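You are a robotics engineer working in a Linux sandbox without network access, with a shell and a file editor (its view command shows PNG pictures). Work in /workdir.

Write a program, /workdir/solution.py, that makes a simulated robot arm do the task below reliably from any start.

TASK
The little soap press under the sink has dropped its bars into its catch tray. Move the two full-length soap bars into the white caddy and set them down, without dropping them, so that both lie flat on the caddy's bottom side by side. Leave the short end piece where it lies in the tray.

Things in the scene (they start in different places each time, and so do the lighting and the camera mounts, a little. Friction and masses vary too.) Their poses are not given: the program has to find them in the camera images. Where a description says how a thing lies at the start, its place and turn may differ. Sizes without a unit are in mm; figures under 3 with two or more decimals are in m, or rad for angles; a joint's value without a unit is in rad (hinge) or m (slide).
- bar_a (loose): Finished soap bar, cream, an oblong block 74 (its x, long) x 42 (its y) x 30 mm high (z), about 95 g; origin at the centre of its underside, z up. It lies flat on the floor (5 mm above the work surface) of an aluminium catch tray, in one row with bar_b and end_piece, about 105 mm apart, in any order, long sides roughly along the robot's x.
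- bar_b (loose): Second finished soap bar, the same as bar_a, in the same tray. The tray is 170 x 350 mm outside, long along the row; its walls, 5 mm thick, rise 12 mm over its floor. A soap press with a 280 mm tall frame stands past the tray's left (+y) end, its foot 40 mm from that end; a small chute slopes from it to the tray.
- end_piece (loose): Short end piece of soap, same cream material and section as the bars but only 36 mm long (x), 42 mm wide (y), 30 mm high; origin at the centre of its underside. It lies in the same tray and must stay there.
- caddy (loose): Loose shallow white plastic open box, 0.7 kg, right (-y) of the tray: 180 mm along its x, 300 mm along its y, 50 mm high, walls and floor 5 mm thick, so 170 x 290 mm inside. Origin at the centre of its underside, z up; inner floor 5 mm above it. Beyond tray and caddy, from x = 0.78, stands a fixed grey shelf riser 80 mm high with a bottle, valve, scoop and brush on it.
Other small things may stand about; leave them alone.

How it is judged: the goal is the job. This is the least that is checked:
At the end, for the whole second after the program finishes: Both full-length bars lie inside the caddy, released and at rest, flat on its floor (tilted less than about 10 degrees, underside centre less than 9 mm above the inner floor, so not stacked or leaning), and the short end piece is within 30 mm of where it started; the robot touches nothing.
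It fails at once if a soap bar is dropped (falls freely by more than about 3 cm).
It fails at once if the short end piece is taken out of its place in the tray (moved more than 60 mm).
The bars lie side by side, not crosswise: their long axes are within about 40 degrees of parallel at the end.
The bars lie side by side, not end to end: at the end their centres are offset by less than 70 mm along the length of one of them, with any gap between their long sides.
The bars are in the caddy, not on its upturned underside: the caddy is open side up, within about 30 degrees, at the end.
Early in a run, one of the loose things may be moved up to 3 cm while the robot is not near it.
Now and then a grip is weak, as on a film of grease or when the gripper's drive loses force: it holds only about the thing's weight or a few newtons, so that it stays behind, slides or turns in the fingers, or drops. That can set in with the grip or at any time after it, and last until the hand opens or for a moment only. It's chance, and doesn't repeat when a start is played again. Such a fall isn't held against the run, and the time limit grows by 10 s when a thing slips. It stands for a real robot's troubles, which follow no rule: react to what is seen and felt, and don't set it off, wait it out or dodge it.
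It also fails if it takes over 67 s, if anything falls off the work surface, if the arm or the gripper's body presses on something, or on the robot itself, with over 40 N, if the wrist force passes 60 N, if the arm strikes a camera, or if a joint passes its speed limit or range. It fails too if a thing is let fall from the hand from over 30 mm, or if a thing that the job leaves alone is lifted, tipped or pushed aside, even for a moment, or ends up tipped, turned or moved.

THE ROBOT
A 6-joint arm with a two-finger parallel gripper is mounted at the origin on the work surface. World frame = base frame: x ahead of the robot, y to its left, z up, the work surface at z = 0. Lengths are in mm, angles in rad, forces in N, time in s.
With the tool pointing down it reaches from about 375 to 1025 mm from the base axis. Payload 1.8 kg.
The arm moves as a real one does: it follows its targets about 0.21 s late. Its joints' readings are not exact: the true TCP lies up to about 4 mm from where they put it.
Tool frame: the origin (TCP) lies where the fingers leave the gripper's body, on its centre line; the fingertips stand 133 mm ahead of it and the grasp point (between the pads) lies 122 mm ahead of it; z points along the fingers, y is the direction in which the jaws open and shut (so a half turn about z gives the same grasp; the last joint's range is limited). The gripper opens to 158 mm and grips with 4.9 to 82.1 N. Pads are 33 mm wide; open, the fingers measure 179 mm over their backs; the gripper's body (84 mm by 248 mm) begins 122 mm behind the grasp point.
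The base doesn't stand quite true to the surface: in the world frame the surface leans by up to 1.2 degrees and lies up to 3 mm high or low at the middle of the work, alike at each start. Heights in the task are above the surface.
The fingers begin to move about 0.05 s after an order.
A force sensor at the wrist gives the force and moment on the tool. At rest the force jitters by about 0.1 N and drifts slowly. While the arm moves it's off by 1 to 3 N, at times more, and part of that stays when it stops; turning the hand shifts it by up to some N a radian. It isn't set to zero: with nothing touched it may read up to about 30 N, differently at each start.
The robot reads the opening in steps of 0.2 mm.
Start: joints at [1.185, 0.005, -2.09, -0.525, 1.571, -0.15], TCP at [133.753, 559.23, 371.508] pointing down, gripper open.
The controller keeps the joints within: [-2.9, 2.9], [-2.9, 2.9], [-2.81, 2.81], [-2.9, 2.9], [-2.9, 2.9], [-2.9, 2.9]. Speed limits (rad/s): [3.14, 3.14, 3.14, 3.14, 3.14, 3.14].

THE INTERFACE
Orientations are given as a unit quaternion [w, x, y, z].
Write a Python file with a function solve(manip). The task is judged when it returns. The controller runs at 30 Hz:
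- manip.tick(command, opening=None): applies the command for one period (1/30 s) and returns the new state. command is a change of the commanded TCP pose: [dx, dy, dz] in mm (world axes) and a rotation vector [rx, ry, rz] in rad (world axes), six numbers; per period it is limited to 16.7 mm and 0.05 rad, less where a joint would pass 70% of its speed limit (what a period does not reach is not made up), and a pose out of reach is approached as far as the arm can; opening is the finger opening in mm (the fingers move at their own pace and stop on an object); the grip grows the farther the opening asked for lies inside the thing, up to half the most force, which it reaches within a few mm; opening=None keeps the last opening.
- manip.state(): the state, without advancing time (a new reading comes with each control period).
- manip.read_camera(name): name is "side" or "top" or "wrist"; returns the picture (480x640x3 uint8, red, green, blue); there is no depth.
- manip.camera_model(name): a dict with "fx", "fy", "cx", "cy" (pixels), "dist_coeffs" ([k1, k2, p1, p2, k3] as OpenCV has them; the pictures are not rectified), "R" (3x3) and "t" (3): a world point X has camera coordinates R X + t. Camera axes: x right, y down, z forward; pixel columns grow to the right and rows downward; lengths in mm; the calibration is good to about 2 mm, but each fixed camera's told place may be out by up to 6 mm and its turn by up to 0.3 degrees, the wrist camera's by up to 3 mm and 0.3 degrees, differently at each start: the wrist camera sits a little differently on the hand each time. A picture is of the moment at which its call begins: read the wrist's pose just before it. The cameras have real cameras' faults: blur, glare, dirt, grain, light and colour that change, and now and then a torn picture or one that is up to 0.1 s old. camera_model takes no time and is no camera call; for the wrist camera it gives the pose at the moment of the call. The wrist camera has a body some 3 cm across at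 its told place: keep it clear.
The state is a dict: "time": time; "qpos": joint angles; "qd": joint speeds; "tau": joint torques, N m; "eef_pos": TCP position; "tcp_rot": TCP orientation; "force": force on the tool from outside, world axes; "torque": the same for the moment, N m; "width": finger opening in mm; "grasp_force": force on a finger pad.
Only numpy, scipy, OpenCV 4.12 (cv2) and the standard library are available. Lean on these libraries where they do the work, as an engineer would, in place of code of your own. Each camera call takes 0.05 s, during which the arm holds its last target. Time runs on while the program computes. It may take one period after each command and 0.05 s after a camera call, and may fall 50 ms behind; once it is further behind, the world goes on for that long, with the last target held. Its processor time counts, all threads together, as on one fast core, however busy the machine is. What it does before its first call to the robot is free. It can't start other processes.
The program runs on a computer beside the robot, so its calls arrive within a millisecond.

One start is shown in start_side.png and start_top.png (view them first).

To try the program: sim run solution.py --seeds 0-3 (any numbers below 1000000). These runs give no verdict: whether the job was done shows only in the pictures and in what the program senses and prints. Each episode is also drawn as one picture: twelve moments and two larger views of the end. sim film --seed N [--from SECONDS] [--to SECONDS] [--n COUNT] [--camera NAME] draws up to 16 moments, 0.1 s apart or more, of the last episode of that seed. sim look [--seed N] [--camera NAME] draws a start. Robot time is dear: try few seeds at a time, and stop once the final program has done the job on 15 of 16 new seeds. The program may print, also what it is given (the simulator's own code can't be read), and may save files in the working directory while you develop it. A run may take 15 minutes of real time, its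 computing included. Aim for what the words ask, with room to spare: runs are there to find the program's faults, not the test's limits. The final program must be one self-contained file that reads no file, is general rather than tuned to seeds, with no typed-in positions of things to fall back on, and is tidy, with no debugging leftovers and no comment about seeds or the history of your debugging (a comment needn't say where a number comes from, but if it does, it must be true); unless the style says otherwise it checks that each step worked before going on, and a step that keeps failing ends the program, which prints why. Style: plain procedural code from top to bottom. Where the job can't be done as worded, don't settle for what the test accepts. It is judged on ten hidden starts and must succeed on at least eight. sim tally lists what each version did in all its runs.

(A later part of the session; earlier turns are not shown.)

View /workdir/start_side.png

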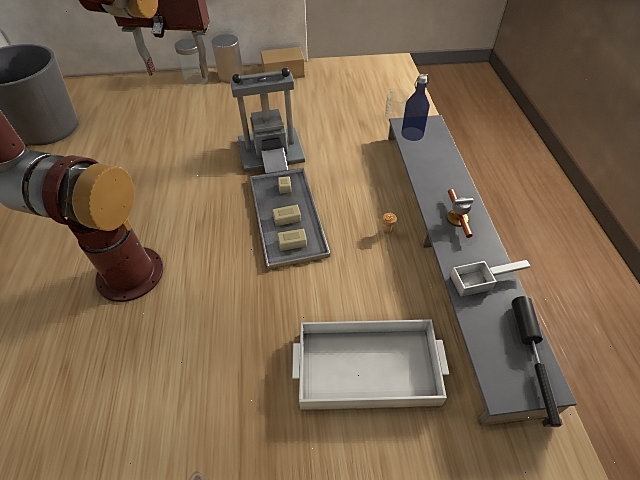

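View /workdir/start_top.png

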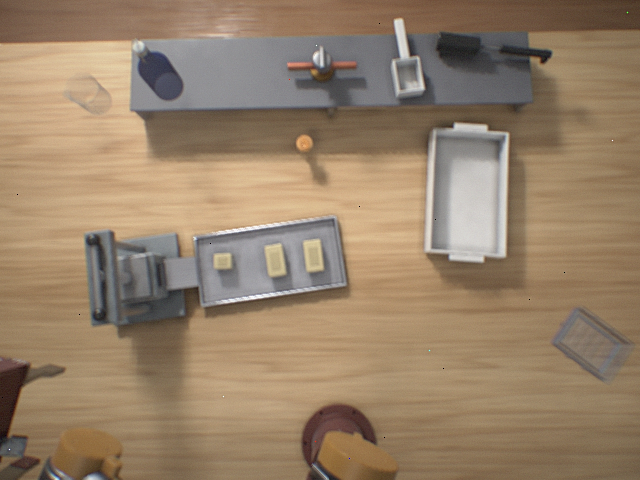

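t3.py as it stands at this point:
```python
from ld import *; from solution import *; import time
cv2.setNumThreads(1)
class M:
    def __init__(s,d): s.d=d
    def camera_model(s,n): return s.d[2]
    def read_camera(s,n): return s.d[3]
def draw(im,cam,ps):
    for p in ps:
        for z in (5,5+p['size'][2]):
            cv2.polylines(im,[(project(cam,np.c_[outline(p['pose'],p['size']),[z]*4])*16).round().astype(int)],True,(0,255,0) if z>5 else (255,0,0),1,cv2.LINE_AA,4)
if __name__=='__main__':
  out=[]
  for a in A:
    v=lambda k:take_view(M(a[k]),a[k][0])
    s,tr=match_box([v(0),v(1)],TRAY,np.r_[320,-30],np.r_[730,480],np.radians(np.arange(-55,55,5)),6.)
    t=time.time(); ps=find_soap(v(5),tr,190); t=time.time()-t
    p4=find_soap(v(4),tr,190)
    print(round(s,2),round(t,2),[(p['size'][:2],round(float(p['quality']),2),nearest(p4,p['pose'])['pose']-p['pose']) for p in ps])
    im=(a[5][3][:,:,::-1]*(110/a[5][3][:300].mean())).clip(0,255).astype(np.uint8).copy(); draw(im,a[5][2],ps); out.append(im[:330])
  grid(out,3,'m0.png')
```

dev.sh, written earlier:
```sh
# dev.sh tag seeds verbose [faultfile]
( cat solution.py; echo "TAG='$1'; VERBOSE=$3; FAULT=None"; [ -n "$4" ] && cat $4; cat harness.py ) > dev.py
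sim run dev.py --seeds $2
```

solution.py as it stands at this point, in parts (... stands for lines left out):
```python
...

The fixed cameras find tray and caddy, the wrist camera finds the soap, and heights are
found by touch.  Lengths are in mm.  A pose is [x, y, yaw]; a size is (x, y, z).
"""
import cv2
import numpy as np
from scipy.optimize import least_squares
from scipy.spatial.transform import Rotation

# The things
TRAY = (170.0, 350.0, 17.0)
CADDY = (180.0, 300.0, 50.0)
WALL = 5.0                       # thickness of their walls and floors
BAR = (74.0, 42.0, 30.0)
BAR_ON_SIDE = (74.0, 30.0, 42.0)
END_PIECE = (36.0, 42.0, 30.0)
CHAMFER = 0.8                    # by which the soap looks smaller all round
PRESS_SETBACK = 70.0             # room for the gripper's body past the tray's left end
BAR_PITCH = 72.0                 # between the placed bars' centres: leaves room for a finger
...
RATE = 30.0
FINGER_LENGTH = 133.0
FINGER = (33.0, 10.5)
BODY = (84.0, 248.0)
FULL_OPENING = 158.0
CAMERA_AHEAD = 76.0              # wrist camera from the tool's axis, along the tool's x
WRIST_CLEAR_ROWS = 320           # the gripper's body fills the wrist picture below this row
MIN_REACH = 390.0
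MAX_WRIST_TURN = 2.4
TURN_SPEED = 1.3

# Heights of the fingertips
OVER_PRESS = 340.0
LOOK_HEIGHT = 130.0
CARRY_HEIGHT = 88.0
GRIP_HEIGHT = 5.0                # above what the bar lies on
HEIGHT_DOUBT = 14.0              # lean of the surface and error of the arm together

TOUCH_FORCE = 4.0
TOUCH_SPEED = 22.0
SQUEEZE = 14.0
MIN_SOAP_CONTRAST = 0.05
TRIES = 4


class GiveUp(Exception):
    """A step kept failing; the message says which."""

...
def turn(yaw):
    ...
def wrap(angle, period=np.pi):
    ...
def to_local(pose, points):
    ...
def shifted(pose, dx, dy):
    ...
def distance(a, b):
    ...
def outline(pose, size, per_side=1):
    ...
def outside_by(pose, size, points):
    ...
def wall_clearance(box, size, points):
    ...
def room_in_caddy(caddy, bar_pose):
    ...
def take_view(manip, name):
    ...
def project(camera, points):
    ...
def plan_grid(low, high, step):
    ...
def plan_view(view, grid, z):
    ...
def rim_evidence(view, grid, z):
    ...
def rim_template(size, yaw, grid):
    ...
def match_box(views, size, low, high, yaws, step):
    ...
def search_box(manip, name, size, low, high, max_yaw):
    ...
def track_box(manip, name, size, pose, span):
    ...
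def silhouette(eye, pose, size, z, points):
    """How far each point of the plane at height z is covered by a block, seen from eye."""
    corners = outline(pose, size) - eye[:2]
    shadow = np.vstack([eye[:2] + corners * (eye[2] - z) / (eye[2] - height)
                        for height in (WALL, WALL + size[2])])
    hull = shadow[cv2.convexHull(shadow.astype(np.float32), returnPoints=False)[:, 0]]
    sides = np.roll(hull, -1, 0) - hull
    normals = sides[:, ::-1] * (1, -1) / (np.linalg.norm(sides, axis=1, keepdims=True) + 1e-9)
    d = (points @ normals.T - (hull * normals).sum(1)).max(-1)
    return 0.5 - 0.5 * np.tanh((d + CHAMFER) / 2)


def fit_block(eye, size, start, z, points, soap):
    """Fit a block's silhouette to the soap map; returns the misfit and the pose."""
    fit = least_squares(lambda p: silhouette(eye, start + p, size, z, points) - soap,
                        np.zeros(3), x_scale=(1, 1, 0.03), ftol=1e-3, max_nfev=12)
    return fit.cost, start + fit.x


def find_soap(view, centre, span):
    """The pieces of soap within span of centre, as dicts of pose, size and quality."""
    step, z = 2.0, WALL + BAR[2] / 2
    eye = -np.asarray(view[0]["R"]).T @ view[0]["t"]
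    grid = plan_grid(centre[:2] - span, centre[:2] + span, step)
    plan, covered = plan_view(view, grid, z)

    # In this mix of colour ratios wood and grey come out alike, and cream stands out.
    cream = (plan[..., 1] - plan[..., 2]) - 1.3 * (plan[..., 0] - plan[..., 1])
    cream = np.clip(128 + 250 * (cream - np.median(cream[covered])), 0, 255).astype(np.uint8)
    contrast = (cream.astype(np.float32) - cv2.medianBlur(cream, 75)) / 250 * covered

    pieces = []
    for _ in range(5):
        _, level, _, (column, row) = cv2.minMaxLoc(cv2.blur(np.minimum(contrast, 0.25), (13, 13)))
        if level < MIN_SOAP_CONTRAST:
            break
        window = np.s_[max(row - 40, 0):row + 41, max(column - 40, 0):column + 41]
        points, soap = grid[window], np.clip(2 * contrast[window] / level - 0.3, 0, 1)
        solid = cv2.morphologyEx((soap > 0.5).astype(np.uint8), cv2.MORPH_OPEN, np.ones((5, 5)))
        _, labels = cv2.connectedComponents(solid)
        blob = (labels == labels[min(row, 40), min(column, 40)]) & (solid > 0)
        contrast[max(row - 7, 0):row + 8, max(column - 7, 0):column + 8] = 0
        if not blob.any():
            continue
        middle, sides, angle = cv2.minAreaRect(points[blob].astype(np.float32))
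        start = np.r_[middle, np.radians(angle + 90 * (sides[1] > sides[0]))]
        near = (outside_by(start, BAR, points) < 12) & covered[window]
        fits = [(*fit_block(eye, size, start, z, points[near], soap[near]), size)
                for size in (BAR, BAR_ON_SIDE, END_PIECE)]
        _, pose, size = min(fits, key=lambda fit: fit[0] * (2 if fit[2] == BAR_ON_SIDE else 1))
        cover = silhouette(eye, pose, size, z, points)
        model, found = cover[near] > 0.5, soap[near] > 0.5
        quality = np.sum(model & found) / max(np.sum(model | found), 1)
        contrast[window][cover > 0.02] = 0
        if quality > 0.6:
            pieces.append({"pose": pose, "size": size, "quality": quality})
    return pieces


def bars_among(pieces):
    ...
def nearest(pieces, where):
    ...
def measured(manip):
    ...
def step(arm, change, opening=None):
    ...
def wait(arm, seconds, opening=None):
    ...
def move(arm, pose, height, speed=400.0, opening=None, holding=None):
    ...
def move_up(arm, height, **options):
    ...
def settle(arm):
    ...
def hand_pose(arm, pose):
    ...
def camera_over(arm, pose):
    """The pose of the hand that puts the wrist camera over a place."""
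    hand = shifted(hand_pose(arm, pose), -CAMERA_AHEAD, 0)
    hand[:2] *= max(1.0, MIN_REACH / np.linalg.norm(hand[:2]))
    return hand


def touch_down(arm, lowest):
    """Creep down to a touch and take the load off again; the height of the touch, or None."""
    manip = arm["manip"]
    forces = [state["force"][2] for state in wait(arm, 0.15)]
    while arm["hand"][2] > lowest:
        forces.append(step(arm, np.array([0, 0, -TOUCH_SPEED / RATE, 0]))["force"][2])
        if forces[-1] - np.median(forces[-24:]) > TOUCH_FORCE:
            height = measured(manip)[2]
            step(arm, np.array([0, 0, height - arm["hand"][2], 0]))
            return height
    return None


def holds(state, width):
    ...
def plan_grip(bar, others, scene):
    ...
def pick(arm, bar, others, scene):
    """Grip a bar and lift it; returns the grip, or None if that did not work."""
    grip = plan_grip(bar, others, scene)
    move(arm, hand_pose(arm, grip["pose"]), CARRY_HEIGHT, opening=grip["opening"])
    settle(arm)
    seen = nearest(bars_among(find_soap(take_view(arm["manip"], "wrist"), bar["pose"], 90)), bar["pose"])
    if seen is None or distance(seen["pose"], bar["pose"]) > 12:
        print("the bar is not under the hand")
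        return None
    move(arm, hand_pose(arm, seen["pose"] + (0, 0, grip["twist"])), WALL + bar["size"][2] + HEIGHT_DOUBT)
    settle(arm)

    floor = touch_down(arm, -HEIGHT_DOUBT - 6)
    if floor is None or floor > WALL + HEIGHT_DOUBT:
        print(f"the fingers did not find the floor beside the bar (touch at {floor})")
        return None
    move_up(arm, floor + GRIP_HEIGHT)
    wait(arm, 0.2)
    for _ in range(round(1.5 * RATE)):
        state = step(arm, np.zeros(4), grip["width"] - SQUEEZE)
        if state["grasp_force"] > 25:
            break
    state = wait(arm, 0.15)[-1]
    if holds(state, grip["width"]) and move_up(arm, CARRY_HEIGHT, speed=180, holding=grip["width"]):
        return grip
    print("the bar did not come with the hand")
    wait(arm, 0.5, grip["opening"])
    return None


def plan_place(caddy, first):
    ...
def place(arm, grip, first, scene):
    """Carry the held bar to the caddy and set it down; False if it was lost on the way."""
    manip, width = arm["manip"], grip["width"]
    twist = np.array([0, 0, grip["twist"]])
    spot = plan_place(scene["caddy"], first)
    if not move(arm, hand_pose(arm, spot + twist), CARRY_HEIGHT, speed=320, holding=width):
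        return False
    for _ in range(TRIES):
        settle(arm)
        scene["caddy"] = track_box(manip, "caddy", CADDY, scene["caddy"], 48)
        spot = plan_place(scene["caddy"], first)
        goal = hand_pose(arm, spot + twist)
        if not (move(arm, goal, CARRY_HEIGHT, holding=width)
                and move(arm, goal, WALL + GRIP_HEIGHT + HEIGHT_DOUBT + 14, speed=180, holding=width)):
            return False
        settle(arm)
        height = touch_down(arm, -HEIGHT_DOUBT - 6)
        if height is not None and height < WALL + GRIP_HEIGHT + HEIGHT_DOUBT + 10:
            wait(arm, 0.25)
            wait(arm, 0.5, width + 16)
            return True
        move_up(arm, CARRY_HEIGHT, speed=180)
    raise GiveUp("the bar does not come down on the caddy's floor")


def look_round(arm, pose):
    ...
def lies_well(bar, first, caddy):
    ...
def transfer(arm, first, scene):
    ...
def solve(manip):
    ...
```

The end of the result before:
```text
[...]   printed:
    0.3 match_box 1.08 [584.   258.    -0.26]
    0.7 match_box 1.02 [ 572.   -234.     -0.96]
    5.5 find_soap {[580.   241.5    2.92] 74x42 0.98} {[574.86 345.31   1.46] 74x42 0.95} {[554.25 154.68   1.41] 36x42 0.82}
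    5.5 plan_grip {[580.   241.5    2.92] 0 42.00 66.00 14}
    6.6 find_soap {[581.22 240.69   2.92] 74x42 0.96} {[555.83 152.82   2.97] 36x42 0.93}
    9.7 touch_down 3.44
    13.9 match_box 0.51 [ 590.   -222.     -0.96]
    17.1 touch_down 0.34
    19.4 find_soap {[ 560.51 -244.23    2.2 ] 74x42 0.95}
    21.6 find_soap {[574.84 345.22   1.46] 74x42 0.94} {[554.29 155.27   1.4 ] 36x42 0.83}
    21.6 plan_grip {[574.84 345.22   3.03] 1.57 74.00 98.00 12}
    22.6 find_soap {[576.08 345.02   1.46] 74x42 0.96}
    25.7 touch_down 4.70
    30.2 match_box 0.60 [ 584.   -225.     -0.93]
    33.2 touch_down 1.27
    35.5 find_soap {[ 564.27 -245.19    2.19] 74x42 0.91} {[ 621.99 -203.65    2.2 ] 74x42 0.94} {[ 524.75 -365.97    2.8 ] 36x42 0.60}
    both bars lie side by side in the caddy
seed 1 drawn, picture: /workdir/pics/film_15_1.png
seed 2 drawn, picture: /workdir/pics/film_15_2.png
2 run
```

```bash
cd /workdir; cat > show.py <<'E'
import sys
from t3 import *
def load(tag): return [pickle.load(open(f,'rb')) for f in sorted(glob.glob('data/%s_*.pkl'%tag))]
def cream(im):
    L=np.log(cv2.GaussianBlur(im.astype('f'),(0,0),.8)+6); s=L[...,1]-L[...,2]-1.3*(L[...,0]-L[...,1]); s-=np.median(s[:300]); return cv2.cvtColor((80+s*700).clip(0,255).astype('u1'),8)
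def show(R,name,withcream=False,n=4):
    V,L,E,T=R; out=[]
    for nme,i,r in E:
        if nme=='match_box' and i>0 and V[i-1][0]=='wrist': i-=1; ps=[{'pose':r[1],'size':(180,300,45)}]
        elif nme=='find_soap': ps=r
        else: continue
        im=V[i][3]; o=(im[...,::-1]*(110/im[:300].mean())).clip(0,255).astype('u1').copy(); draw(o,V[i][2],ps)
        cv2.putText(o,'%.1f'%V[i][1]['time'],(5,20),0,.7,(255,255,255),2); out.append(o[:340])
        if withcream: out.append(cream(im)[:340])
    grid(out[:20],n,name)
if __name__=='__main__': show(load(sys.argv[1])[int(sys.argv[2])],'m0.png',len(sys.argv)>3)
E
python3 -c "
from show import *
Rs=load('a'); R=[r for r in Rs if len(r[2])>16][0]; show(R,'m0.png',True)
for s,c,o in R[1]:
    if 9.5<s['time']<11.8 or 17.2<s['time']<18.4: print('%.2f z=%.2f dz=%.2f'%(s['time'],s['eef_pos'][2]-133,c[2]),s['force'],o,'%.1f %.1f'%(s['width'],s['grasp_force']))
"
```

View /workdir/m0.png

```text
9.51 z=7.60 dz=-0.73 [ -4.35 -12.33  -6.12] None 66.0 0.0
9.54 z=6.87 dz=-0.73 [ -4.12 -11.88  -5.88] None 66.0 0.0
9.57 z=6.14 dz=-0.73 [ -4.06 -11.59  -5.27] None 66.0 0.0
9.61 z=5.40 dz=-0.73 [ -4.51 -11.89  -5.79] None 66.0 0.0
9.64 z=4.67 dz=-0.73 [ -4.35 -12.46  -6.03] None 66.0 0.0
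9.68 z=3.94 dz=-0.73 [ -3.73 -12.14  -6.08] None 66.0 0.0
9.71 z=3.22 dz=-0.73 [ -5.46 -13.2   -2.3 ] None 66.0 3.0
9.74 z=3.18 dz=-0.73 [-11.31 -15.87   6.09] None 66.0 5.5
9.78 z=3.06 dz=4.78 [-21.82 -21.39  25.86] None 66.0 16.0
9.81 z=3.03 dz=0.52 [-22.28 -21.78  25.81] None 65.8 15.8
9.84 z=3.03 dz=1.24 [-21.9  -21.28  24.78] None 65.8 15.2
9.88 z=3.01 dz=1.48 [-23.14 -21.8   27.31] None 65.8 16.8
9.91 z=3.02 dz=1.24 [-21.82 -21.23  24.35] None 65.8 15.3
9.94 z=3.03 dz=0.52 [-20.81 -20.41  22.04] None 65.8 14.2
9.97 z=3.09 dz=0.00 [-16.49 -17.94  13.14] None 65.8 9.8
10.01 z=3.17 dz=0.00 [-10.89 -15.14   3.31] None 65.8 4.8
10.04 z=3.26 dz=0.00 [ -5.84 -13.06  -4.15] None 66.0 1.0
10.07 z=3.47 dz=0.00 [ -3.51 -12.16  -6.02] None 66.0 0.0
10.11 z=3.75 dz=0.00 [ -4.07 -12.34  -5.36] None 66.0 0.0
10.14 z=3.97 dz=0.00 [ -3.74 -13.13  -5.66] None 66.0 0.0
10.18 z=4.20 dz=0.00 [ -4.18 -11.71  -5.78] 28.0 66.0 0.0
10.21 z=4.54 dz=0.00 [ -4.14 -12.11  -5.66] 28.0 64.9 0.0
10.24 z=4.97 dz=0.00 [ -4.09 -12.36  -5.64] 28.0 59.6 0.0
10.28 z=5.41 dz=0.00 [ -3.76 -13.05  -6.08] 28.0 51.8 0.0
10.31 z=5.80 dz=0.00 [ -3.93 -11.71  -5.86] 28.0 43.0 0.7
10.34 z=6.07 dz=0.00 [ -3.63 -12.16  -6.83] 28.0 41.9 40.9
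10.38 z=6.13 dz=0.00 [ -3.95 -12.09  -6.96] None 41.9 40.9
10.41 z=6.17 dz=0.00 [ -4.36 -12.13  -7.16] None 41.9 40.9
10.44 z=6.31 dz=0.00 [ -4.04 -12.57  -6.69] None 41.9 40.9
10.47 z=6.57 dz=0.00 [ -3.7 -12.4  -7.2] None 41.9 40.9
10.51 z=6.83 dz=0.58 [ -3.45 -12.25  -6.87] None 41.9 40.9
10.54 z=6.98 dz=1.66 [ -4.13 -12.05  -7.06] None 41.9 40.9
10.57 z=7.04 dz=2.61 [ -4.14 -11.94  -7.34] None 41.9 40.9
10.61 z=7.17 dz=3.45 [ -3.53 -12.11  -7.8 ] None 41.9 40.9
10.64 z=7.58 dz=4.17 [ -3.9  -12.74  -8.19] None 41.9 40.9
10.68 z=8.47 dz=4.77 [ -4.59 -12.62  -8.13] None 41.9 40.9
10.71 z=9.97 dz=5.25 [ -4.22 -12.47  -7.51] None 41.9 40.9
10.74 z=12.14 dz=5.61 [ -4.07 -11.91  -8.52] None 41.9 40.9
10.78 z=14.95 dz=5.85 [ -4.9  -11.18  -8.18] None 41.9 40.9
10.81 z=18.32 dz=5.97 [ -5.21 -11.47  -8.46] None 41.9 40.9
10.84 z=22.24 dz=5.97 [ -5.67 -11.35  -7.39] None 41.9 40.9
10.88 z=26.75 dz=5.85 [ -5.08 -12.04  -7.47] None 41.9 40.9
10.91 z=31.72 dz=5.61 [ -3.7  -11.39  -6.68] None 41.9 40.9
10.94 z=36.97 dz=5.25 [ -3.7  -10.82  -5.66] None 41.9 40.9
10.97 z=42.37 dz=4.77 [ -3.3  -12.64  -6.03] None 41.9 40.9
11.01 z=47.81 dz=4.17 [ -4.98 -12.69  -7.27] None 41.9 40.9
11.04 z=53.23 dz=3.45 [ -5.65 -13.27  -5.58] None 41.9 40.9
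11.07 z=58.52 dz=2.61 [ -5.93 -12.08  -5.05] None 41.9 40.9
11.11 z=63.60 dz=1.66 [ -4.8  -12.54  -5.82] None 41.9 40.9
11.14 z=68.35 dz=0.58 [ -3.97 -11.99  -7.16] None 41.9 40.9
11.18 z=72.65 dz=0.00 [ -4.88 -12.51  -5.9 ] None 41.9 40.9
11.21 z=76.36 dz=0.00 [ -4.39 -12.19  -5.32] None 41.9 40.9
11.24 z=79.36 dz=0.00 [ -4.31 -11.15  -5.64] None 41.9 40.9
11.28 z=81.62 dz=0.00 [ -3.86 -11.37  -6.07] None 41.9 40.9
11.31 z=83.18 dz=0.00 [ -4.26 -11.01  -6.08] None 41.9 40.9
11.34 z=84.19 dz=0.00 [ -4.41 -10.53  -6.5 ] None 41.9 40.9
11.38 z=84.83 dz=0.00 [ -4.04 -11.19  -6.51] None 41.9 40.9
11.41 z=85.36 dz=0.00 [ -4.34 -11.56  -8.69] None 41.9 40.9
11.44 z=86.12 dz=0.00 [ -4.95 -12.68  -8.31] None 41.9 40.9
11.47 z=87.22 dz=0.00 [ -4.03 -11.91  -8.47] None 41.9 40.9
11.51 z=88.45 dz=0.00 [ -3.04 -11.98  -7.3 ] None 41.9 40.9
11.54 z=89.19 dz=0.00 [ -4.35 -11.95  -5.33] None 41.9 40.9
11.57 z=89.16 dz=0.00 [ -4.01 -11.44  -6.07] None 41.9 40.9
11.61 z=88.54 dz=0.00 [ -5.19 -11.47  -7.12] None 41.9 40.9
11.64 z=87.74 dz=0.00 [ -4.64 -12.65  -7.13] None 41.9 40.9
11.68 z=87.07 dz=0.00 [ -5.25 -12.86  -8.12] None 41.9 40.9
11.71 z=86.65 dz=0.00 [ -4.49 -13.02  -7.79] None 41.9 40.9
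11.74 z=86.41 dz=0.00 [ -3.55 -12.72  -6.45] None 41.9 40.9
11.78 z=86.31 dz=0.00 [ -4.02 -11.51  -7.09] None 41.9 40.9
17.23 z=4.67 dz=-0.73 [ -3.04 -12.78  -7.71] None 41.9 40.9
17.26 z=3.94 dz=-0.73 [ -3.36 -13.59  -7.3 ] None 41.9 40.9
17.29 z=3.21 dz=-0.73 [ -2.72 -13.49  -7.1 ] None 41.9 40.9
17.32 z=2.47 dz=-0.73 [ -3.05 -13.45  -7.7 ] None 41.9 40.9
17.36 z=1.74 dz=-0.73 [ -2.68 -13.64  -7.58] None 41.9 40.9
17.39 z=1.00 dz=-0.73 [ -2.75 -13.66  -7.7 ] None 41.9 40.9
17.43 z=0.27 dz=-0.73 [ -3.28 -13.45  -7.52] None 41.9 40.9
17.46 z=-0.46 dz=-0.73 [ -2.82 -13.18  -6.22] None 41.9 40.9
17.49 z=-0.59 dz=-0.73 [ -3.68 -12.72  -2.54] None 41.9 40.9
17.52 z=-0.60 dz=4.67 [ -3.32 -13.08  -1.41] None 41.9 40.9
17.56 z=-0.67 dz=0.00 [ -4.32 -12.24   2.36] None 41.9 40.9
17.59 z=-0.67 dz=0.00 [ -4.3  -12.27   1.95] None 41.9 40.9
17.62 z=-0.66 dz=0.00 [ -4.29 -12.52   1.26] None 41.9 40.9
17.66 z=-0.66 dz=0.00 [ -4.16 -12.8    0.73] None 41.9 40.9
17.69 z=-0.66 dz=0.00 [ -4.   -12.33   1.06] None 41.9 40.9
17.73 z=-0.66 dz=0.00 [ -4.18 -12.3    1.25] None 41.9 40.9
17.76 z=-0.66 dz=0.00 [ -4.04 -12.49   1.17] None 41.9 40.9
17.79 z=-0.66 dz=0.00 [ -4.   -12.62   1.03] None 41.9 40.9
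17.82 z=-0.66 dz=0.00 [ -4.09 -12.52   1.01] 58.0 41.9 40.9
17.86 z=-0.83 dz=0.00 [ -1.07 -13.01  -3.82] 58.0 43.0 0.0
17.89 z=-1.75 dz=0.00 [ -2.07 -12.86  -4.88] 58.0 48.5 0.0
17.93 z=-2.67 dz=0.00 [ -3.32 -12.09  -7.64] 58.0 53.3 0.0
17.96 z=-2.69 dz=0.00 [ -3.87 -12.47  -7.66] 58.0 55.7 0.0
17.99 z=-2.05 dz=0.00 [ -3.05 -12.8   -5.95] 58.0 56.8 0.0
18.02 z=-1.50 dz=0.00 [ -2.16 -13.38  -5.22] 58.0 57.5 0.0
18.06 z=-1.58 dz=0.00 [ -1.99 -12.9   -5.19] 58.0 57.6 0.0
18.09 z=-2.15 dz=0.00 [ -2.48 -13.71  -5.79] 58.0 57.8 0.0
18.12 z=-2.72 dz=0.00 [ -3.08 -13.    -6.57] 58.0 58.0 0.0
18.16 z=-2.84 dz=0.00 [ -3.04 -13.24  -6.59] 58.0 58.0 0.0
18.19 z=-2.61 dz=0.00 [ -2.5  -13.15  -5.45] 58.0 58.0 0.0
18.23 z=-2.41 dz=0.00 [ -2.73 -13.63  -5.25] 58.0 58.0 0.0
18.26 z=-2.46 dz=0.00 [ -2.16 -13.46  -5.64] 58.0 58.0 0.0
18.29 z=-2.60 dz=0.00 [ -3.08 -13.28  -6.39] 58.0 58.0 0.0
18.32 z=-2.61 dz=0.79 [ -3.11 -13.05  -6.26] None 58.0 0.0
18.36 z=-2.37 dz=2.25 [ -2.77 -13.13  -6.21] None 58.0 0.0
18.39 z=-1.99 dz=3.52 [ -2.08 -13.4   -6.31] None 58.0 0.0
```

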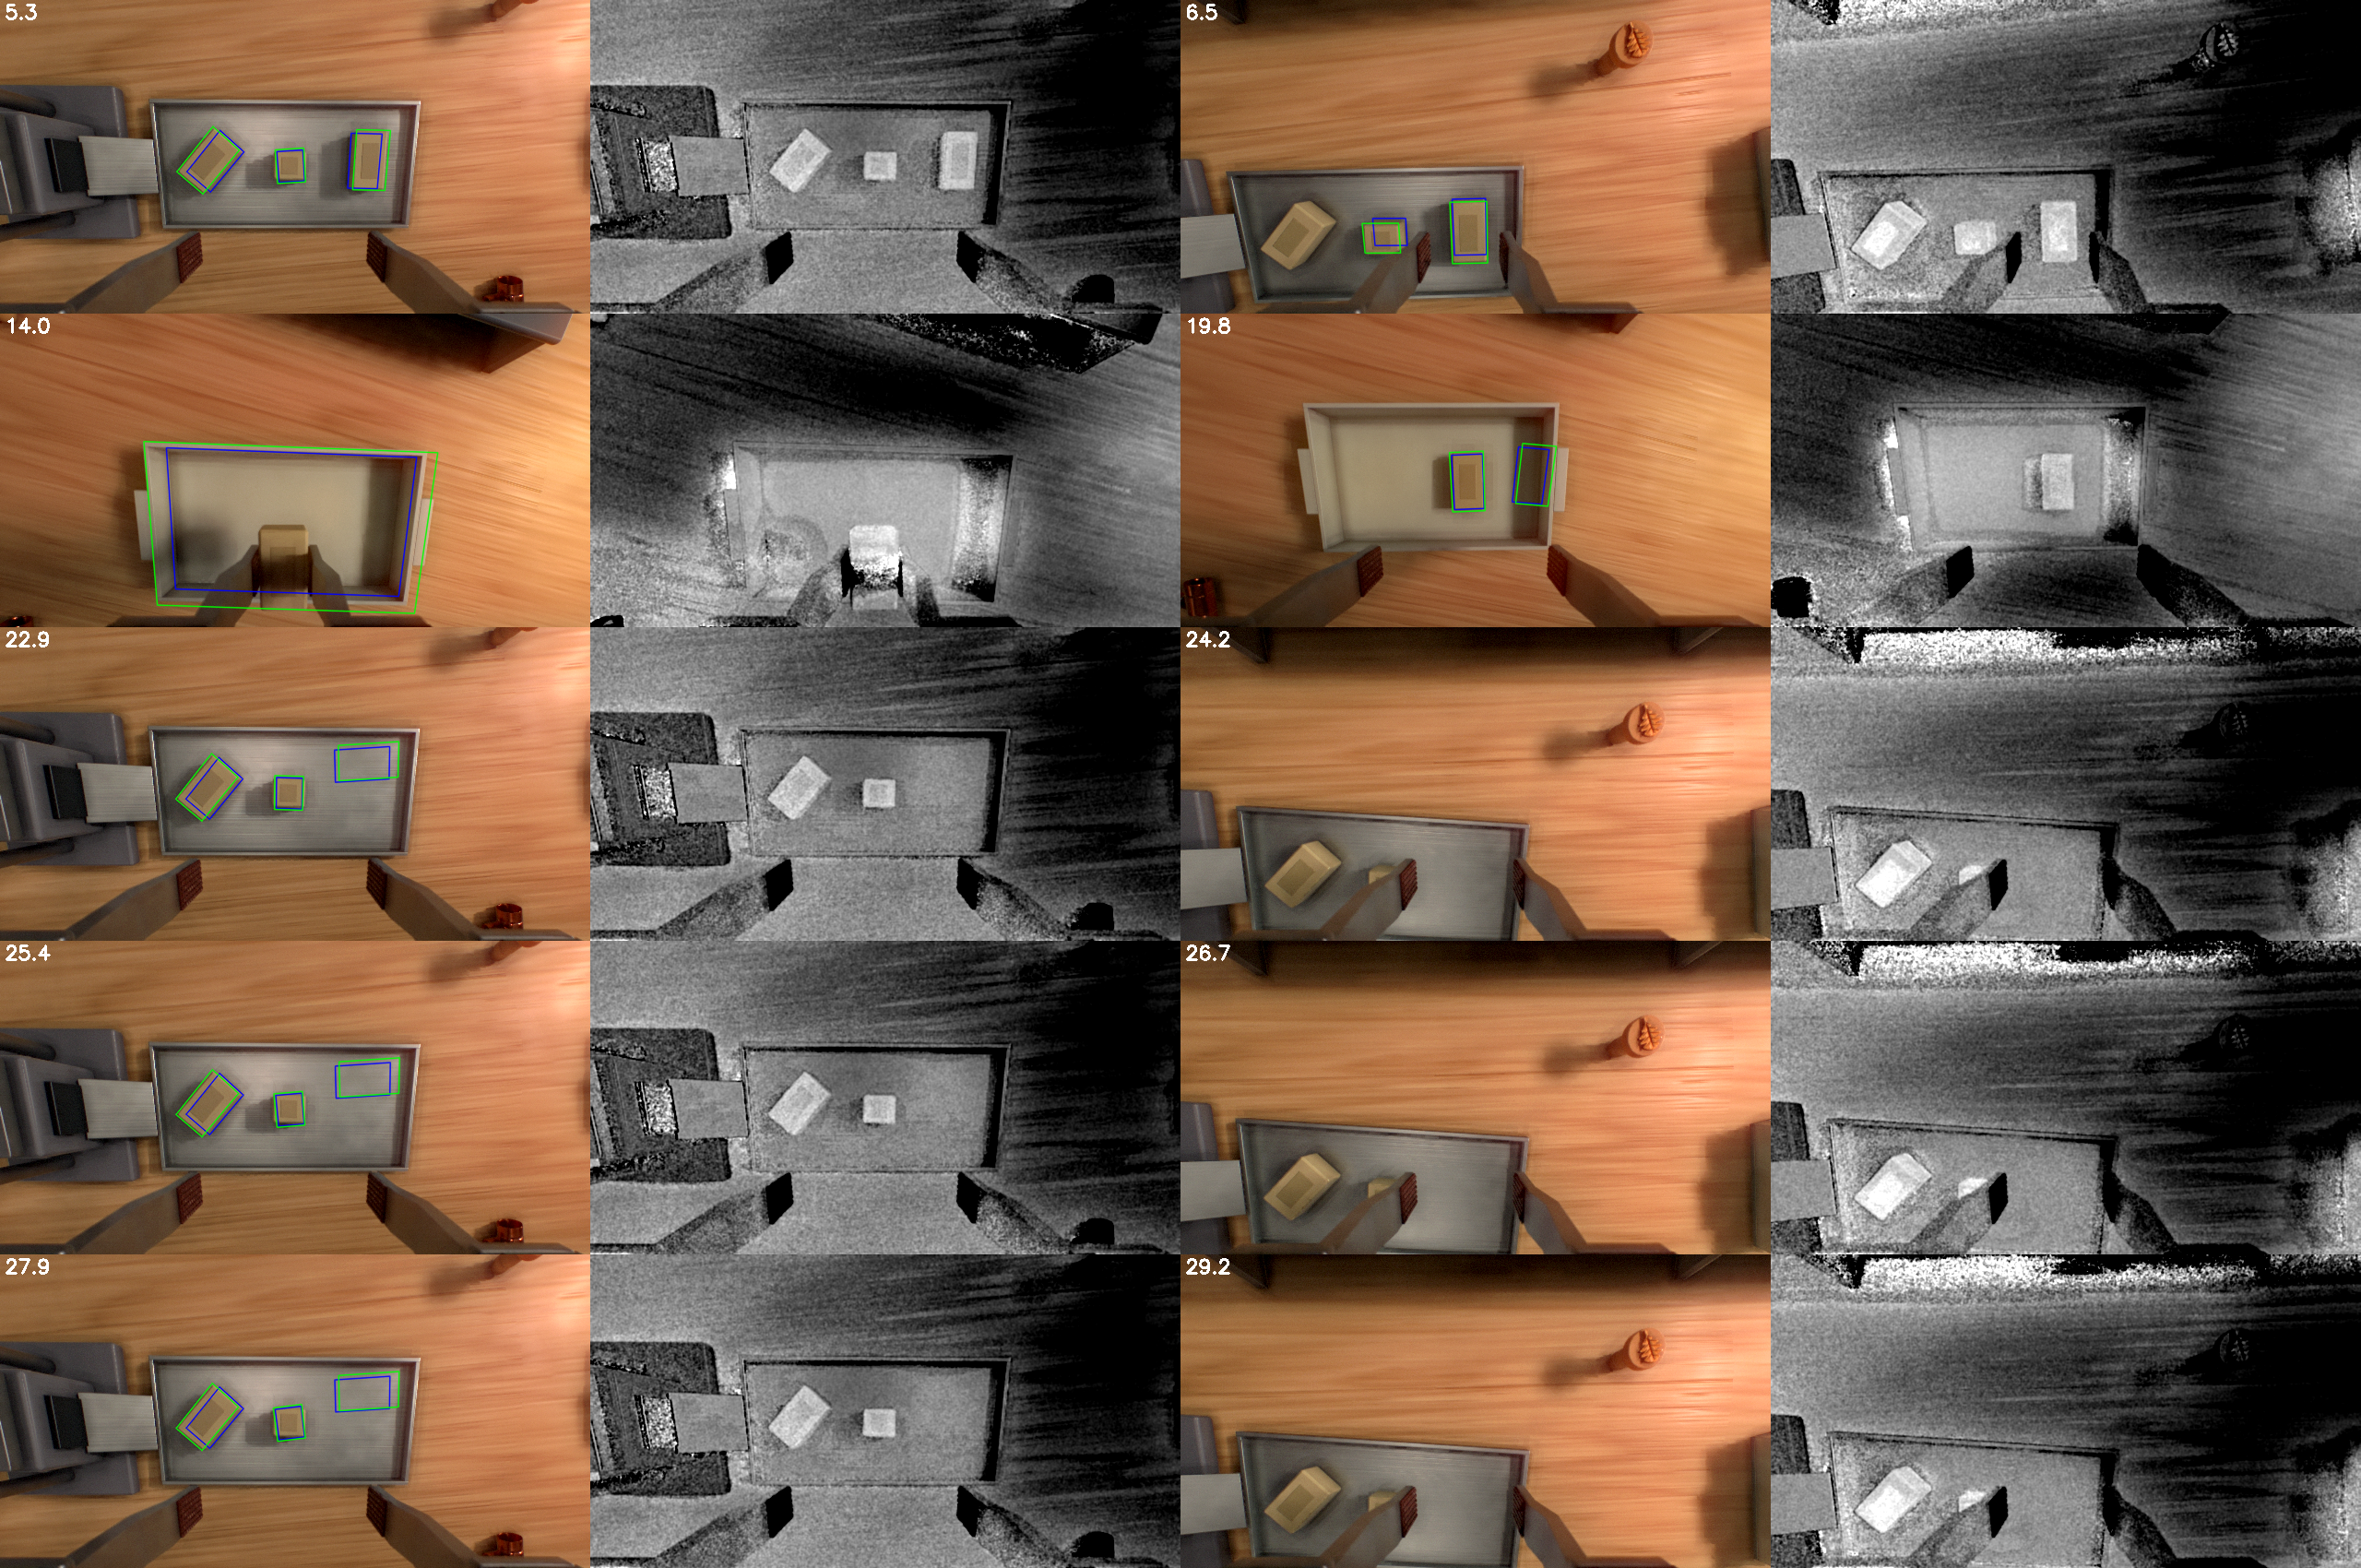

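```bash
cd /workdir; python3 - <<'E'
s=open('solution.py').read()
def rep(a,b):
    global s
    assert s.count(a)==1,a
    s=s.replace(a,b)
rep('''    """How far each point of the plane at height z is covered by a block, seen from eye."""''','''    """Signed distance of points on the plane at height z from a block's outline as seen from eye."""''')
rep('''    d = (points @ normals.T - (hull * normals).sum(1)).max(-1)
    return 0.5 - 0.5 * np.tanh((d + CHAMFER) / 2)
''','''    return (points @ normals.T - (hull * normals).sum(1)).max(-1) + CHAMFER
''')
rep('''    fit = least_squares(lambda p: silhouette(eye, start + p, size, z, points) - soap,
''','''    fit = least_squares(lambda p: expit(-silhouette(eye, start + p, size, z, points)) - soap,
''')
rep('from scipy.spatial.transform import Rotation\n','from scipy.spatial.transform import Rotation\nfrom scipy.special import expit\n')
rep('''def find_soap(''','''def edge_step(pose, size, points, depth, cream):
    """The step in colour across a fitted outline, on the second weakest of eight stretches."""
    x, y = np.moveaxis(to_local(pose, points) / size[:2], -1, 0)
    stretch = np.round(np.arctan2(y, x) / (np.pi / 4)) % 8
    inner, outer = (depth > -6) & (depth < -1), (depth > 1) & (depth < 6)
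    bands = [(cream[inner & (stretch == k)], cream[outer & (stretch == k)]) for k in range(8)]
    return sorted(a.mean() - b.mean() if a.size and b.size else 0 for a, b in bands)[1]


def find_soap(''')
rep('''    cream = np.clip(128 + 250 * (cream - np.median(cream[covered])), 0, 255).astype(np.uint8)
    contrast = (cream.astype(np.float32) - cv2.medianBlur(cream, 75)) / 250 * covered
''','''    cream = (cream - np.median(cream[covered])) * covered
    background = cv2.medianBlur(np.clip(128 + 250 * cream, 0, 255).astype(np.uint8), 61)
    contrast = (cream - (background - 128.0) / 250) * covered
''')
rep('''        cover = silhouette(eye, pose, size, z, points)
        model, found = cover[near] > 0.5, soap[near] > 0.5
''','''        depth = silhouette(eye, pose, size, z, points)
        model, found = depth[near] < 0, soap[near] > 0.5
''')
rep('''        contrast[window][cover > 0.02] = 0
        if quality > 0.6:
            pieces.append({"pose": pose, "size": size, "quality": quality})''','''        contrast[window][depth < 4] = 0
        e = edge_step(pose, size, points, depth, cream[window])
        if quality > 0.5:
            pieces.append({"pose": pose, "size": size, "quality": quality,"e":e*10.,"l":level*10.})''')
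rep('MIN_SOAP_CONTRAST = 0.05','MIN_SOAP_CONTRAST = 0.035')
open('solution.py','w').write(s)
E
cat > t4.py <<'E'
from show import *
import solution
def rows():
  for tag in sys.argv[1:]:
    for V,L,E,T in load(tag):
        for n,i,r in E:
            if n=='find_soap':
                v=take_view(M(V[i]),'wrist'); eye=-v[0]['R'].T@v[0]['t']; look=eye[2]>335
                yield '%s %.0f'%(tag,V[i][1]['time']),find_soap(v,eye if look else V[i][1]['eef_pos'],190 if look else 90)
  for a in A:
    v=lambda k:take_view(M(a[k]),a[k][0])
    yield 's',find_soap(v(5),np.r_[520,200],190)
    yield 'c',find_soap(v(7),np.r_[560,-260],190)
for n,ps in rows(): print(n,' | '.join('%dx%d q%.2f e%.2f l%.2f'%(*p['size'][:2],p['quality'],p['e'],p['l']) for p in ps))
E
python3 t4.py a
```

```text
a 5 74x42 q0.84 e0.81 l1.25 | 36x42 q0.75 e0.43 l1.01 | 74x42 q0.91 e0.83 l0.96 | 74x42 q0.75 e0.00 l0.65
a 7 74x42 q0.94 e0.92 l1.35 | 36x42 q0.78 e0.00 l0.96 | 74x42 q0.74 e-0.03 l0.42
a 20 74x42 q0.83 e0.64 l0.65 | 74x42 q0.56 e-0.09 l0.62
a 23 74x42 q0.92 e0.84 l0.95 | 36x42 q0.75 e0.55 l0.93 | 74x42 q0.76 e0.00 l0.63 | 36x42 q0.54 e-0.10 l0.59
a 24 36x42 q0.63 e0.00 l0.50 | 74x42 q0.64 e0.00 l0.42 | 36x42 q0.65 e0.00 l0.38
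a 25 36x42 q0.74 e0.47 l0.94 | 74x42 q0.92 e0.83 l0.91 | 74x42 q0.72 e0.00 l0.66 | 74x42 q0.66 e-0.02 l0.57
a 27 36x42 q0.60 e0.00 l0.48 | 36x42 q0.51 e-0.06 l0.41 | 74x42 q0.68 e0.03 l0.36
a 28 36x42 q0.75 e0.49 l0.94 | 74x42 q0.92 e0.81 l0.93 | 74x42 q0.73 e0.00 l0.57 | 36x42 q0.60 e0.03 l0.57 | 74x42 q0.68 e-0.03 l0.41
a 29 36x42 q0.58 e0.00 l0.50 | 74x42 q0.62 e-0.04 l0.38 | 74x42 q0.70 e0.00 l0.35
a 30 36x42 q0.75 e0.58 l0.95 | 74x42 q0.92 e0.84 l0.92 | 74x42 q0.75 e0.00 l0.64 | 36x42 q0.54 e-0.04 l0.56
a 32 36x42 q0.63 e0.00 l0.47 | 36x42 q0.57 e0.00 l0.40 | 74x42 q0.54 e-0.17 l0.38 | 74x42 q0.64 e0.02 l0.37
a 33 36x42 q0.75 e0.53 l0.93 | 74x42 q0.93 e0.88 l0.92 | 74x42 q0.72 e0.00 l0.60 | 36x42 q0.57 e-0.03 l0.56
a 5 74x42 q0.94 e1.25 l1.40 | 74x42 q0.98 e1.22 l1.39 | 36x42 q0.83 e0.60 l1.11
a 6 74x42 q0.96 e1.11 l1.48 | 36x42 q0.93 e0.00 l1.06
a 19 74x42 q0.95 e0.58 l0.85
a 22 74x42 q0.95 e1.11 l1.42 | 36x42 q0.84 e0.64 l1.11
a 23 74x42 q0.96 e0.92 l1.42
a 35 74x42 q0.91 e0.62 l0.85 | 74x42 q0.93 e0.57 l0.77 | 36x42 q0.65 e0.00 l0.75
s 36x42 q0.81 e1.19 l2.29 | 74x30 q0.93 e1.57 l2.12 | 36x42 q0.52 e0.00 l1.03
c 
s 74x42 q0.93 e0.97 l1.17 | 36x42 q0.79 e0.57 l1.09
c 74x42 q0.61 e0.28 l0.93 | 74x42 q0.67 e0.00 l0.84
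s 74x42 q0.92 e1.11 l1.70 | 74x42 q0.98 e0.00 l1.66 | 36x42 q0.92 e1.25 l1.64
c 
s 74x42 q0.99 e1.22 l1.43 | 36x42 q0.77 e0.74 l1.43 | 74x42 q0.94 e0.92 l1.39
c 74x42 q0.79 e0.08 l0.46
s 36x42 q0.76 e0.77 l1.62 | 74x42 q0.95 e0.89 l1.41 | 74x42 q0.82 e0.51 l1.33
c 
s 74x42 q0.92 e1.24 l1.57 | 36x42 q0.93 e1.12 l1.52 | 74x42 q0.88 e0.63 l1.40
c 74x42 q0.71 e0.02 l0.42
s 74x42 q0.98 e1.31 l1.67 | 74x42 q0.92 e1.24 l1.60 | 36x42 q0.84 e0.49 l1.12
c 36x42 q0.72 e0.00 l0.68 | 74x42 q0.80 e0.07 l0.51 | 36x42 q0.70 e0.00 l0.41
s 36x42 q0.56 e0.12 l1.04 | 36x42 q0.77 e0.33 l0.98 | 74x42 q0.87 e0.54 l0.94 | 36x42 q0.63 e0.00 l0.80 | 36x42 q0.78 e0.00 l0.76
c 36x42 q0.61 e-0.04 l0.75 | 36x42 q0.67 e0.00 l0.62
s 74x42 q0.94 e0.86 l1.34 | 36x42 q0.74 e0.51 l1.32 | 74x42 q0.94 e0.77 l1.12 | 74x42 q0.77 e-0.18 l0.69 | 74x42 q0.68 e0.00 l0.54
c 36x42 q0.61 e-0.00 l0.51 | 36x42 q0.55 e0.09 l0.45 | 36x42 q0.52 e-0.05 l0.39
s 36x42 q0.82 e0.65 l1.79 | 74x42 q0.97 e1.44 l1.77 | 74x42 q0.91 e0.91 l1.63
c 
s 74x42 q0.97 e1.50 l1.82 | 74x42 q0.93 e0.00 l1.56 | 36x42 q0.83 e0.71 l1.55
c 36x42 q0.57 e0.09 l0.55
s 74x42 q0.89 e0.79 l1.70 | 74x42 q0.96 e1.32 l1.54 | 36x42 q0.82 e0.51 l1.54 | 36x42 q0.59 e0.00 l1.37 | 74x42 q0.79 e0.00 l0.40
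c 36x42 q0.64 e0.00 l0.95
```

```bash
cd /workdir; cat > rep.py <<'E'
s=open('solution.py').read()
def rep(a,b):
    global s
    assert s.count(a)==1,a
    s=s.replace(a,b); open('solution.py','w').write(s)
def between(a,b,new):
    global s
    i=s.index(a); j=s.index(b,i) if b else len(s); s=s[:i]+new+s[j:]; open('solution.py','w').write(s)
E
python3 - <<'E'
from rep import *
rep('''        e = edge_step(pose, size, points, depth, cream[window])
        if quality > 0.5:
            pieces.append({"pose": pose, "size": size, "quality": quality,"e":e*10.,"l":level*10.})''',
'''        edge = edge_step(pose, size, points, depth, cream[window])
        if quality > 0.65 and edge > MIN_SOAP_EDGE:
            pieces.append({"pose": pose, "size": size, "quality": quality, "edge": float(edge)})''')
rep('MIN_SOAP_CONTRAST = 0.035','MIN_SOAP_CONTRAST = 0.035\nMIN_SOAP_EDGE = 0.022')
rep('''        fits = [(*fit_block(eye, size, start, z, points[near], soap[near]), size)
                for size in (BAR, BAR_ON_SIDE, END_PIECE)]''','''        fits = [(*fit_block(eye, size, start + (0, 0, twist), z, points[near], soap[near]), size)
                for size, twist in ((BAR, 0), (BAR_ON_SIDE, 0), (END_PIECE, np.pi / 2))]''')
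rep('for _ in range(5):','for _ in range(6):')
between('def touch_down','def holds','''def touch_down(arm, speed, lowest):
    """Creep down to a touch and take the load off again; the height of the touch, or None."""
    manip = arm["manip"]
    forces = [state["force"][2] for state in wait(arm, 0.15)]
    while arm["hand"][2] > lowest:
        forces.append(step(arm, np.array([0, 0, -speed(arm["hand"][2]) / RATE, 0]))["force"][2])
        if forces[-1] - np.median(forces[-24:]) > TOUCH_FORCE:
            height = measured(manip)[2]
            step(arm, np.array([0, 0, height + 1 - arm["hand"][2], 0]))
            return height
    return None


''')
rep('def touch_down(arm, speed, lowest):','def touch_down(arm, last_speed):')
rep('''    while arm["hand"][2] > lowest:
        forces.append(step(arm, np.array([0, 0, -speed(arm["hand"][2]) / RATE, 0]))["force"][2])''','''    while arm["hand"][2] > -HEIGHT_DOUBT - 6:
        speed = CREEP_SPEED if arm["hand"][2] > WALL + HEIGHT_DOUBT / 2 else last_speed
        forces.append(step(arm, np.array([0, 0, -speed / RATE, 0]))["force"][2])''')
rep('floor = touch_down(arm, -HEIGHT_DOUBT - 6)','floor = touch_down(arm, last_speed=8)')
rep('height = touch_down(arm, -HEIGHT_DOUBT - 6)','height = touch_down(arm, last_speed=15)')
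rep('TOUCH_FORCE = 4.0\nTOUCH_SPEED = 22.0','TOUCH_FORCE = 3.0\nCREEP_SPEED = 24.0')
rep('GRIP_HEIGHT = 5.0 ','GRIP_HEIGHT = 7.0 ')
E
bash dev.sh b 1,3-9 1 2>&1 | grep -v drawn
```

```text
seed 1: ran (40.73 s, 1.4 s of it while the program computed)
  peaks (forces smoothed over 0.04 s; joint_speed as a share of its limit): {'wrist_N': 11.9, 'joint_speed': 0.39}
  printed:
    0.3 match_box 0.94 [524.   354.    -0.09]
    0.8 match_box 0.89 [ 518.   -258.      0.26]
    5.5 find_soap {[524.55 248.29   3.04] 74x42 0.86 0.09} {[527.27 351.04   3.02] 36x42 0.95 0.11} {[542.55 454.41   2.32] 74x42 0.92 0.09}
    5.5 plan_grip {[524.55 248.29   3.04] 0 42.00 66.00 14}
    6.7 find_soap {[525.32 246.85   3.05] 74x42 0.95 0.09}
    10.3 touch_down 3.21
    14.7 match_box 0.68 [ 548.   -288.      0.23]
    18.1 touch_down 2.29
    20.7 find_soap {[ 556.01 -322.29    0.25] 74x42 0.87 0.07}
    23.8 find_soap {[527.2  351.23   3.03] 36x42 0.95 0.11} {[542.46 454.64   2.32] 74x42 0.93 0.09}
    23.8 plan_grip {[542.46 454.64   2.32] 0 42.00 66.00 14}
    25.2 find_soap {[544.64 454.15   2.3 ] 74x42 0.94 0.08}
    28.6 touch_down 5.38
    33.7 match_box 0.54 [ 548.   -291.      0.23]
    36.9 touch_down 2.83
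    39.3 find_soap {[ 579.98 -402.82    0.24] 74x42 0.71 0.03} {[ 556.09 -319.85    0.23] 74x42 0.85 0.06} {[ 540.01 -251.46    0.27] 74x42 0.85 0.08}
    both bars lie side by side in the caddy
seed 3: ran (38.59 s, 1.26 s of it while the program computed)
  peaks (forces smoothed over 0.04 s; joint_speed as a share of its limit): {'wrist_N': 7.33, 'joint_speed': 0.45}
  printed:
    0.4 match_box 1.05 [614.   288.     0.44]
    0.8 match_box 1.01 [ 608.   -180.      0.61]
    5.8 find_soap {[650.87 200.13   3.33] 36x42 0.91 0.13} {[619.81 288.13   0.06] 74x42 0.98 0.15} {[582.04 377.23   2.94] 74x42 0.91 0.11}
    5.8 plan_grip {[619.81 288.13   0.06] 0 42.00 66.00 14}
    6.9 find_soap {[621.37 288.41   0.06] 74x42 0.96 0.14}
    10.4 touch_down 4.18
    14.7 match_box 0.58 [ 626.   -189.      0.65]
    17.8 touch_down 3.76
    20.3 find_soap {[ 648.2  -218.95    0.64] 74x42 0.96 0.09}
    22.7 find_soap {[650.71 200.02   3.33] 36x42 0.90 0.14} {[582.05 377.15   2.93] 74x42 0.92 0.11}
    22.7 plan_grip {[582.05 377.15   2.93] 0 42.00 66.00 14}
    24.0 find_soap {[582.66 375.05   2.94] 74x42 0.96 0.12}
    27.4 touch_down 4.85
    31.9 match_box 0.63 [ 629.   -186.      0.61]
    34.8 touch_down 4.47
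    37.2 find_soap {[ 606.36 -161.67    0.64] 74x42 0.95 0.09} {[ 647.89 -217.95    0.66] 74x42 0.90 0.07}
    both bars lie side by side in the caddy
seed 4: ran (40.85 s, 1.22 s of it while the program computed)
  peaks (forces smoothed over 0.04 s; joint_speed as a share of its limit): {'wrist_N': 11.59, 'joint_speed': 0.42}
  printed:
    0.3 match_box 1.02 [530. 330.   0.]
    0.7 match_box 0.93 [ 578.   -306.      1.13]
    5.4 find_soap {[526.91 424.68   2.31] 74x42 0.92 0.16} {[524.29 246.7    3.  ] 74x42 0.90 0.16} {[546.12 331.93   3.06] 36x42 0.98 0.18}
    5.4 plan_grip {[524.29 246.7    3.  ] 0 42.00 66.00 14}
    6.5 find_soap {[525.67 244.78   3.  ] 74x42 0.96 0.17}
    10.1 touch_down 3.22
    14.6 match_box 0.57 [ 596.   -321.      1.13]
    17.9 touch_down 2.93
    20.4 find_soap {[ 629.6  -338.57    1.14] 74x42 0.95 0.12}
    23.8 find_soap {[526.71 424.7    2.3 ] 74x42 0.91 0.16} {[545.8  332.16   3.07] 36x42 0.97 0.18}
    23.8 plan_grip {[526.71 424.7    2.3 ] 0 42.00 66.00 14}
    25.4 find_soap {[527.23 422.47   2.31] 74x42 0.96 0.17}
    28.8 touch_down 4.96
    34.0 match_box 0.55 [ 599.   -321.      1.17]
    37.1 touch_down 2.42
    39.5 find_soap {[ 565.32 -308.04    1.15] 74x42 0.94 0.11} {[ 626.06 -339.19    1.15] 74x42 0.87 0.09}
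    both bars lie side by side in the caddy
seed 5: ran (38.02 s, 1.22 s of it while the program computed)
  peaks (forces smoothed over 0.04 s; joint_speed as a share of its limit): {'wrist_N': 14.38, 'joint_speed': 0.48}
  printed:
    0.3 match_box 1.16 [512.   204.     0.17]
    0.9 match_box 0.93 [ 500.   -312.      1.13]
    5.8 find_soap {[505.33 189.4    2.99] 74x42 0.98 0.15} {[520.86 101.27   3.14] 74x42 0.91 0.12} {[497.38 311.77   3.51] 36x42 0.95 0.10}
    5.8 plan_grip {[520.86 101.27   3.14] 0 42.00 66.00 14}
    7.0 find_soap {[523.05  98.24   3.15] 74x42 0.94 0.13}
    10.8 touch_down 1.69
    14.7 match_box 0.51 [ 476.   -303.      1.13]
    17.9 touch_down 2.46
    20.4 find_soap {[ 510.47 -321.16    1.14] 74x42 0.94 0.13}
    23.1 find_soap {[505.39 189.43   2.99] 74x42 0.97 0.14} {[497.27 311.87   3.51] 36x42 0.94 0.10}
    23.1 plan_grip {[505.39 189.43   2.99] 0 42.00 66.00 14}
    24.1 find_soap {[506.44 187.61   3.  ] 74x42 0.94 0.13}
    27.9 touch_down 2.58
    32.0 match_box 0.50 [ 476.   -303.      1.13]
    34.4 touch_down 14.35
    36.7 find_soap {[ 448.15 -293.62    1.14] 74x42 0.94 0.14} {[ 508.59 -320.07    1.14] 74x42 0.91 0.13}
    both bars lie side by side in the caddy
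seed 6: ran (37.37 s, 0.47 s of it while the program computed)
  peaks (forces smoothed over 0.04 s; joint_speed as a share of its limit): {'wrist_N': 12.84, 'joint_speed': 0.56}
  printed:
    0.3 match_box 1.01 [524.   180.    -0.17]
    0.5 match_box 0.94 [ 554.   -204.      1.13]
    5.3 find_soap {[526.16  78.25   2.85] 36x42 0.95 0.13} {[536.38 165.56   3.12] 74x42 0.96 0.10} {[546.3  281.59   0.5 ] 74x42 0.85 0.04}
    5.3 plan_grip {[536.38 165.56   3.12] 0 42.00 66.00 14}
    6.3 find_soap {[537.88 164.85   3.12] 74x42 0.95 0.09}
    10.1 touch_down 2.46
    13.8 match_box 0.69 [ 575.   -201.      1.17]
    17.0 touch_down 4.36
    19.3 find_soap {[ 610.65 -215.88    1.18] 74x42 0.90 0.07}
    21.6 find_soap {[526.26  78.25   2.83] 36x42 0.92 0.12} {[546.17 282.03   0.53] 74x42 0.85 0.04}
    21.6 plan_grip {[546.17 282.03   0.53] 0 42.00 66.00 14}
    22.9 find_soap {[548.11 280.83   0.51] 74x42 0.95 0.08}
    26.6 touch_down 3.49
    30.6 match_box 0.66 [ 575.   -201.      1.17]
    33.7 touch_down 3.70
    36.1 find_soap {[ 546.55 -188.65    1.19] 74x42 0.93 0.07} {[ 609.73 -215.1     1.18] 74x42 0.91 0.08}
    both bars lie side by side in the caddy
seed 7: ran (38.36 s, 0.99 s of it while the program computed)
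  peaks (forces smoothed over 0.04 s; joint_speed as a share of its limit): {'wrist_N': 13.14, 'joint_speed': 0.58}
  printed:
    0.3 match_box 1.04 [428.   234.    -0.44]
    0.8 match_box 1.04 [ 590.   -144.      0.44]
    5.6 find_soap {[487.36 322.05   2.85] 74x42 0.89 0.10} {[380.62 151.62   2.69] 36x42 0.95 0.10} {[442.76 237.63   1.89] 74x42 0.97 0.12}
    5.6 plan_grip {[442.76 237.63   1.89] 0 42.00 66.00 14}
    7.1 find_soap {[442.76 239.01   1.89] 74x42 0.95 0.13}
    10.9 touch_down 2.19
    14.9 match_box 0.64 [ 578.   -150.      0.47]
    17.9 touch_down 4.13
    20.4 find_soap {[ 595.18 -182.62    0.47] 74x42 0.97 0.14}
    22.8 find_soap {[487.39 322.45   2.86] 74x42 0.90 0.12} {[380.97 152.37   2.68] 36x42 0.95 0.12}
    22.8 plan_grip {[487.39 322.45   2.86] 0 42.00 66.00 12.76}
    24.0 find_soap {[489.63 321.14   2.85] 74x42 0.97 0.13}
    27.6 touch_down 3.77
    31.6 match_box 0.60 [ 581.   -150.      0.47]
    34.5 touch_down 5.09
    37.0 find_soap {[ 595.02 -181.37    0.47] 74x42 0.89 0.12} {[ 563.2  -118.64    0.48] 74x42 0.96 0.13}
    both bars lie side by side in the caddy
seed 8: ran (38.65 s, 0.98 s of it while the program computed)
  peaks (forces smoothed over 0.04 s; joint_speed as a share of its limit): {'wrist_N': 13.45, 'joint_speed': 0.34}
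  printed:
    0.3 match_box 1.05 [416.   222.     0.17]
    0.8 match_box 0.97 [ 464.   -270.      0.17]
    5.3 find_soap {[411.49 294.43   3.19] 74x42 0.90 0.07} {[443.13 126.58   3.24] 36x42 0.93 0.08} {[420.64 207.02   0.07] 74x42 0.96 0.08}
    5.3 plan_grip {[420.64 207.02   0.07] 0 42.00 66.00 14}
    6.3 find_soap {[444.67 127.48   4.69] 36x42 0.86 0.03} {[421.74 206.84   0.07] 74x42 0.93 0.07}
    10.2 touch_down 2.21
    14.4 match_box 0.80 [ 482.   -270.      0.17]
    17.7 touch_down 2.40
    20.1 find_soap {[ 489.29 -306.17    0.18] 74x42 0.95 0.08}
    22.5 find_soap {[442.87 127.11   3.25] 36x42 0.93 0.08} {[411.14 294.11   3.19] 74x42 0.94 0.06}
    22.5 plan_grip {[411.14 294.11   3.19] 0 42.00 66.00 14}
    23.6 find_soap {[412.2  294.15   0.06] 74x42 0.93 0.06}
    27.3 touch_down 2.98
    31.8 match_box 0.70 [ 482.   -270.      0.17]
    34.9 touch_down 3.18
    37.4 find_soap {[ 488.78 -304.69    0.17] 74x42 0.88 0.06} {[ 477.71 -236.06    0.18] 74x42 0.95 0.07}
    both bars lie side by side in the caddy
seed 9: ran (38.78 s, 0.57 s of it while the program computed)
  peaks (forces smoothed over 0.04 s; joint_speed as a share of its limit): {'wrist_N': 11.36, 'joint_speed': 0.5}
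  printed:
    0.2 match_box 0.92 [452.   114.    -0.26]
    0.6 match_box 0.83 [ 542.   -228.     -1.48]
    5.4 find_soap {[466.58 102.47   1.93] 74x42 0.97 0.16} {[467.01 219.2    3.04] 36x42 0.93 0.12} {[433.59  15.83   2.97] 74x42 0.88 0.10}
    5.4 plan_grip {[433.59  15.83   4.54] 1.57 74.00 98.00 11.58}
    7.5 find_soap {[430.19  14.85   2.99] 74x42 0.91 0.12}
    11.7 touch_down 0.05
    15.7 match_box 0.79 [ 557.   -228.     -1.48]
    18.8 touch_down 4.07
    21.1 find_soap {[ 522.22 -233.29    1.65] 74x42 0.97 0.09}
    23.0 find_soap {[466.63 102.41   1.92] 74x42 0.98 0.16} {[466.94 219.2    3.03] 36x42 0.93 0.14}
    23.0 plan_grip {[466.63 102.41   1.92] 0 42.00 66.00 14}
    24.7 find_soap {[464.87 100.66   1.93] 74x42 0.93 0.06}
    28.6 touch_down 1.35
    32.1 match_box 0.75 [ 557.   -228.     -1.48]
    35.1 touch_down 4.07
    37.4 find_soap {[ 520.93 -233.72    1.66] 74x42 0.94 0.14} {[ 592.93 -227.13    1.65] 74x42 0.97 0.13}
    both bars lie side by side in the caddy
8 run
```

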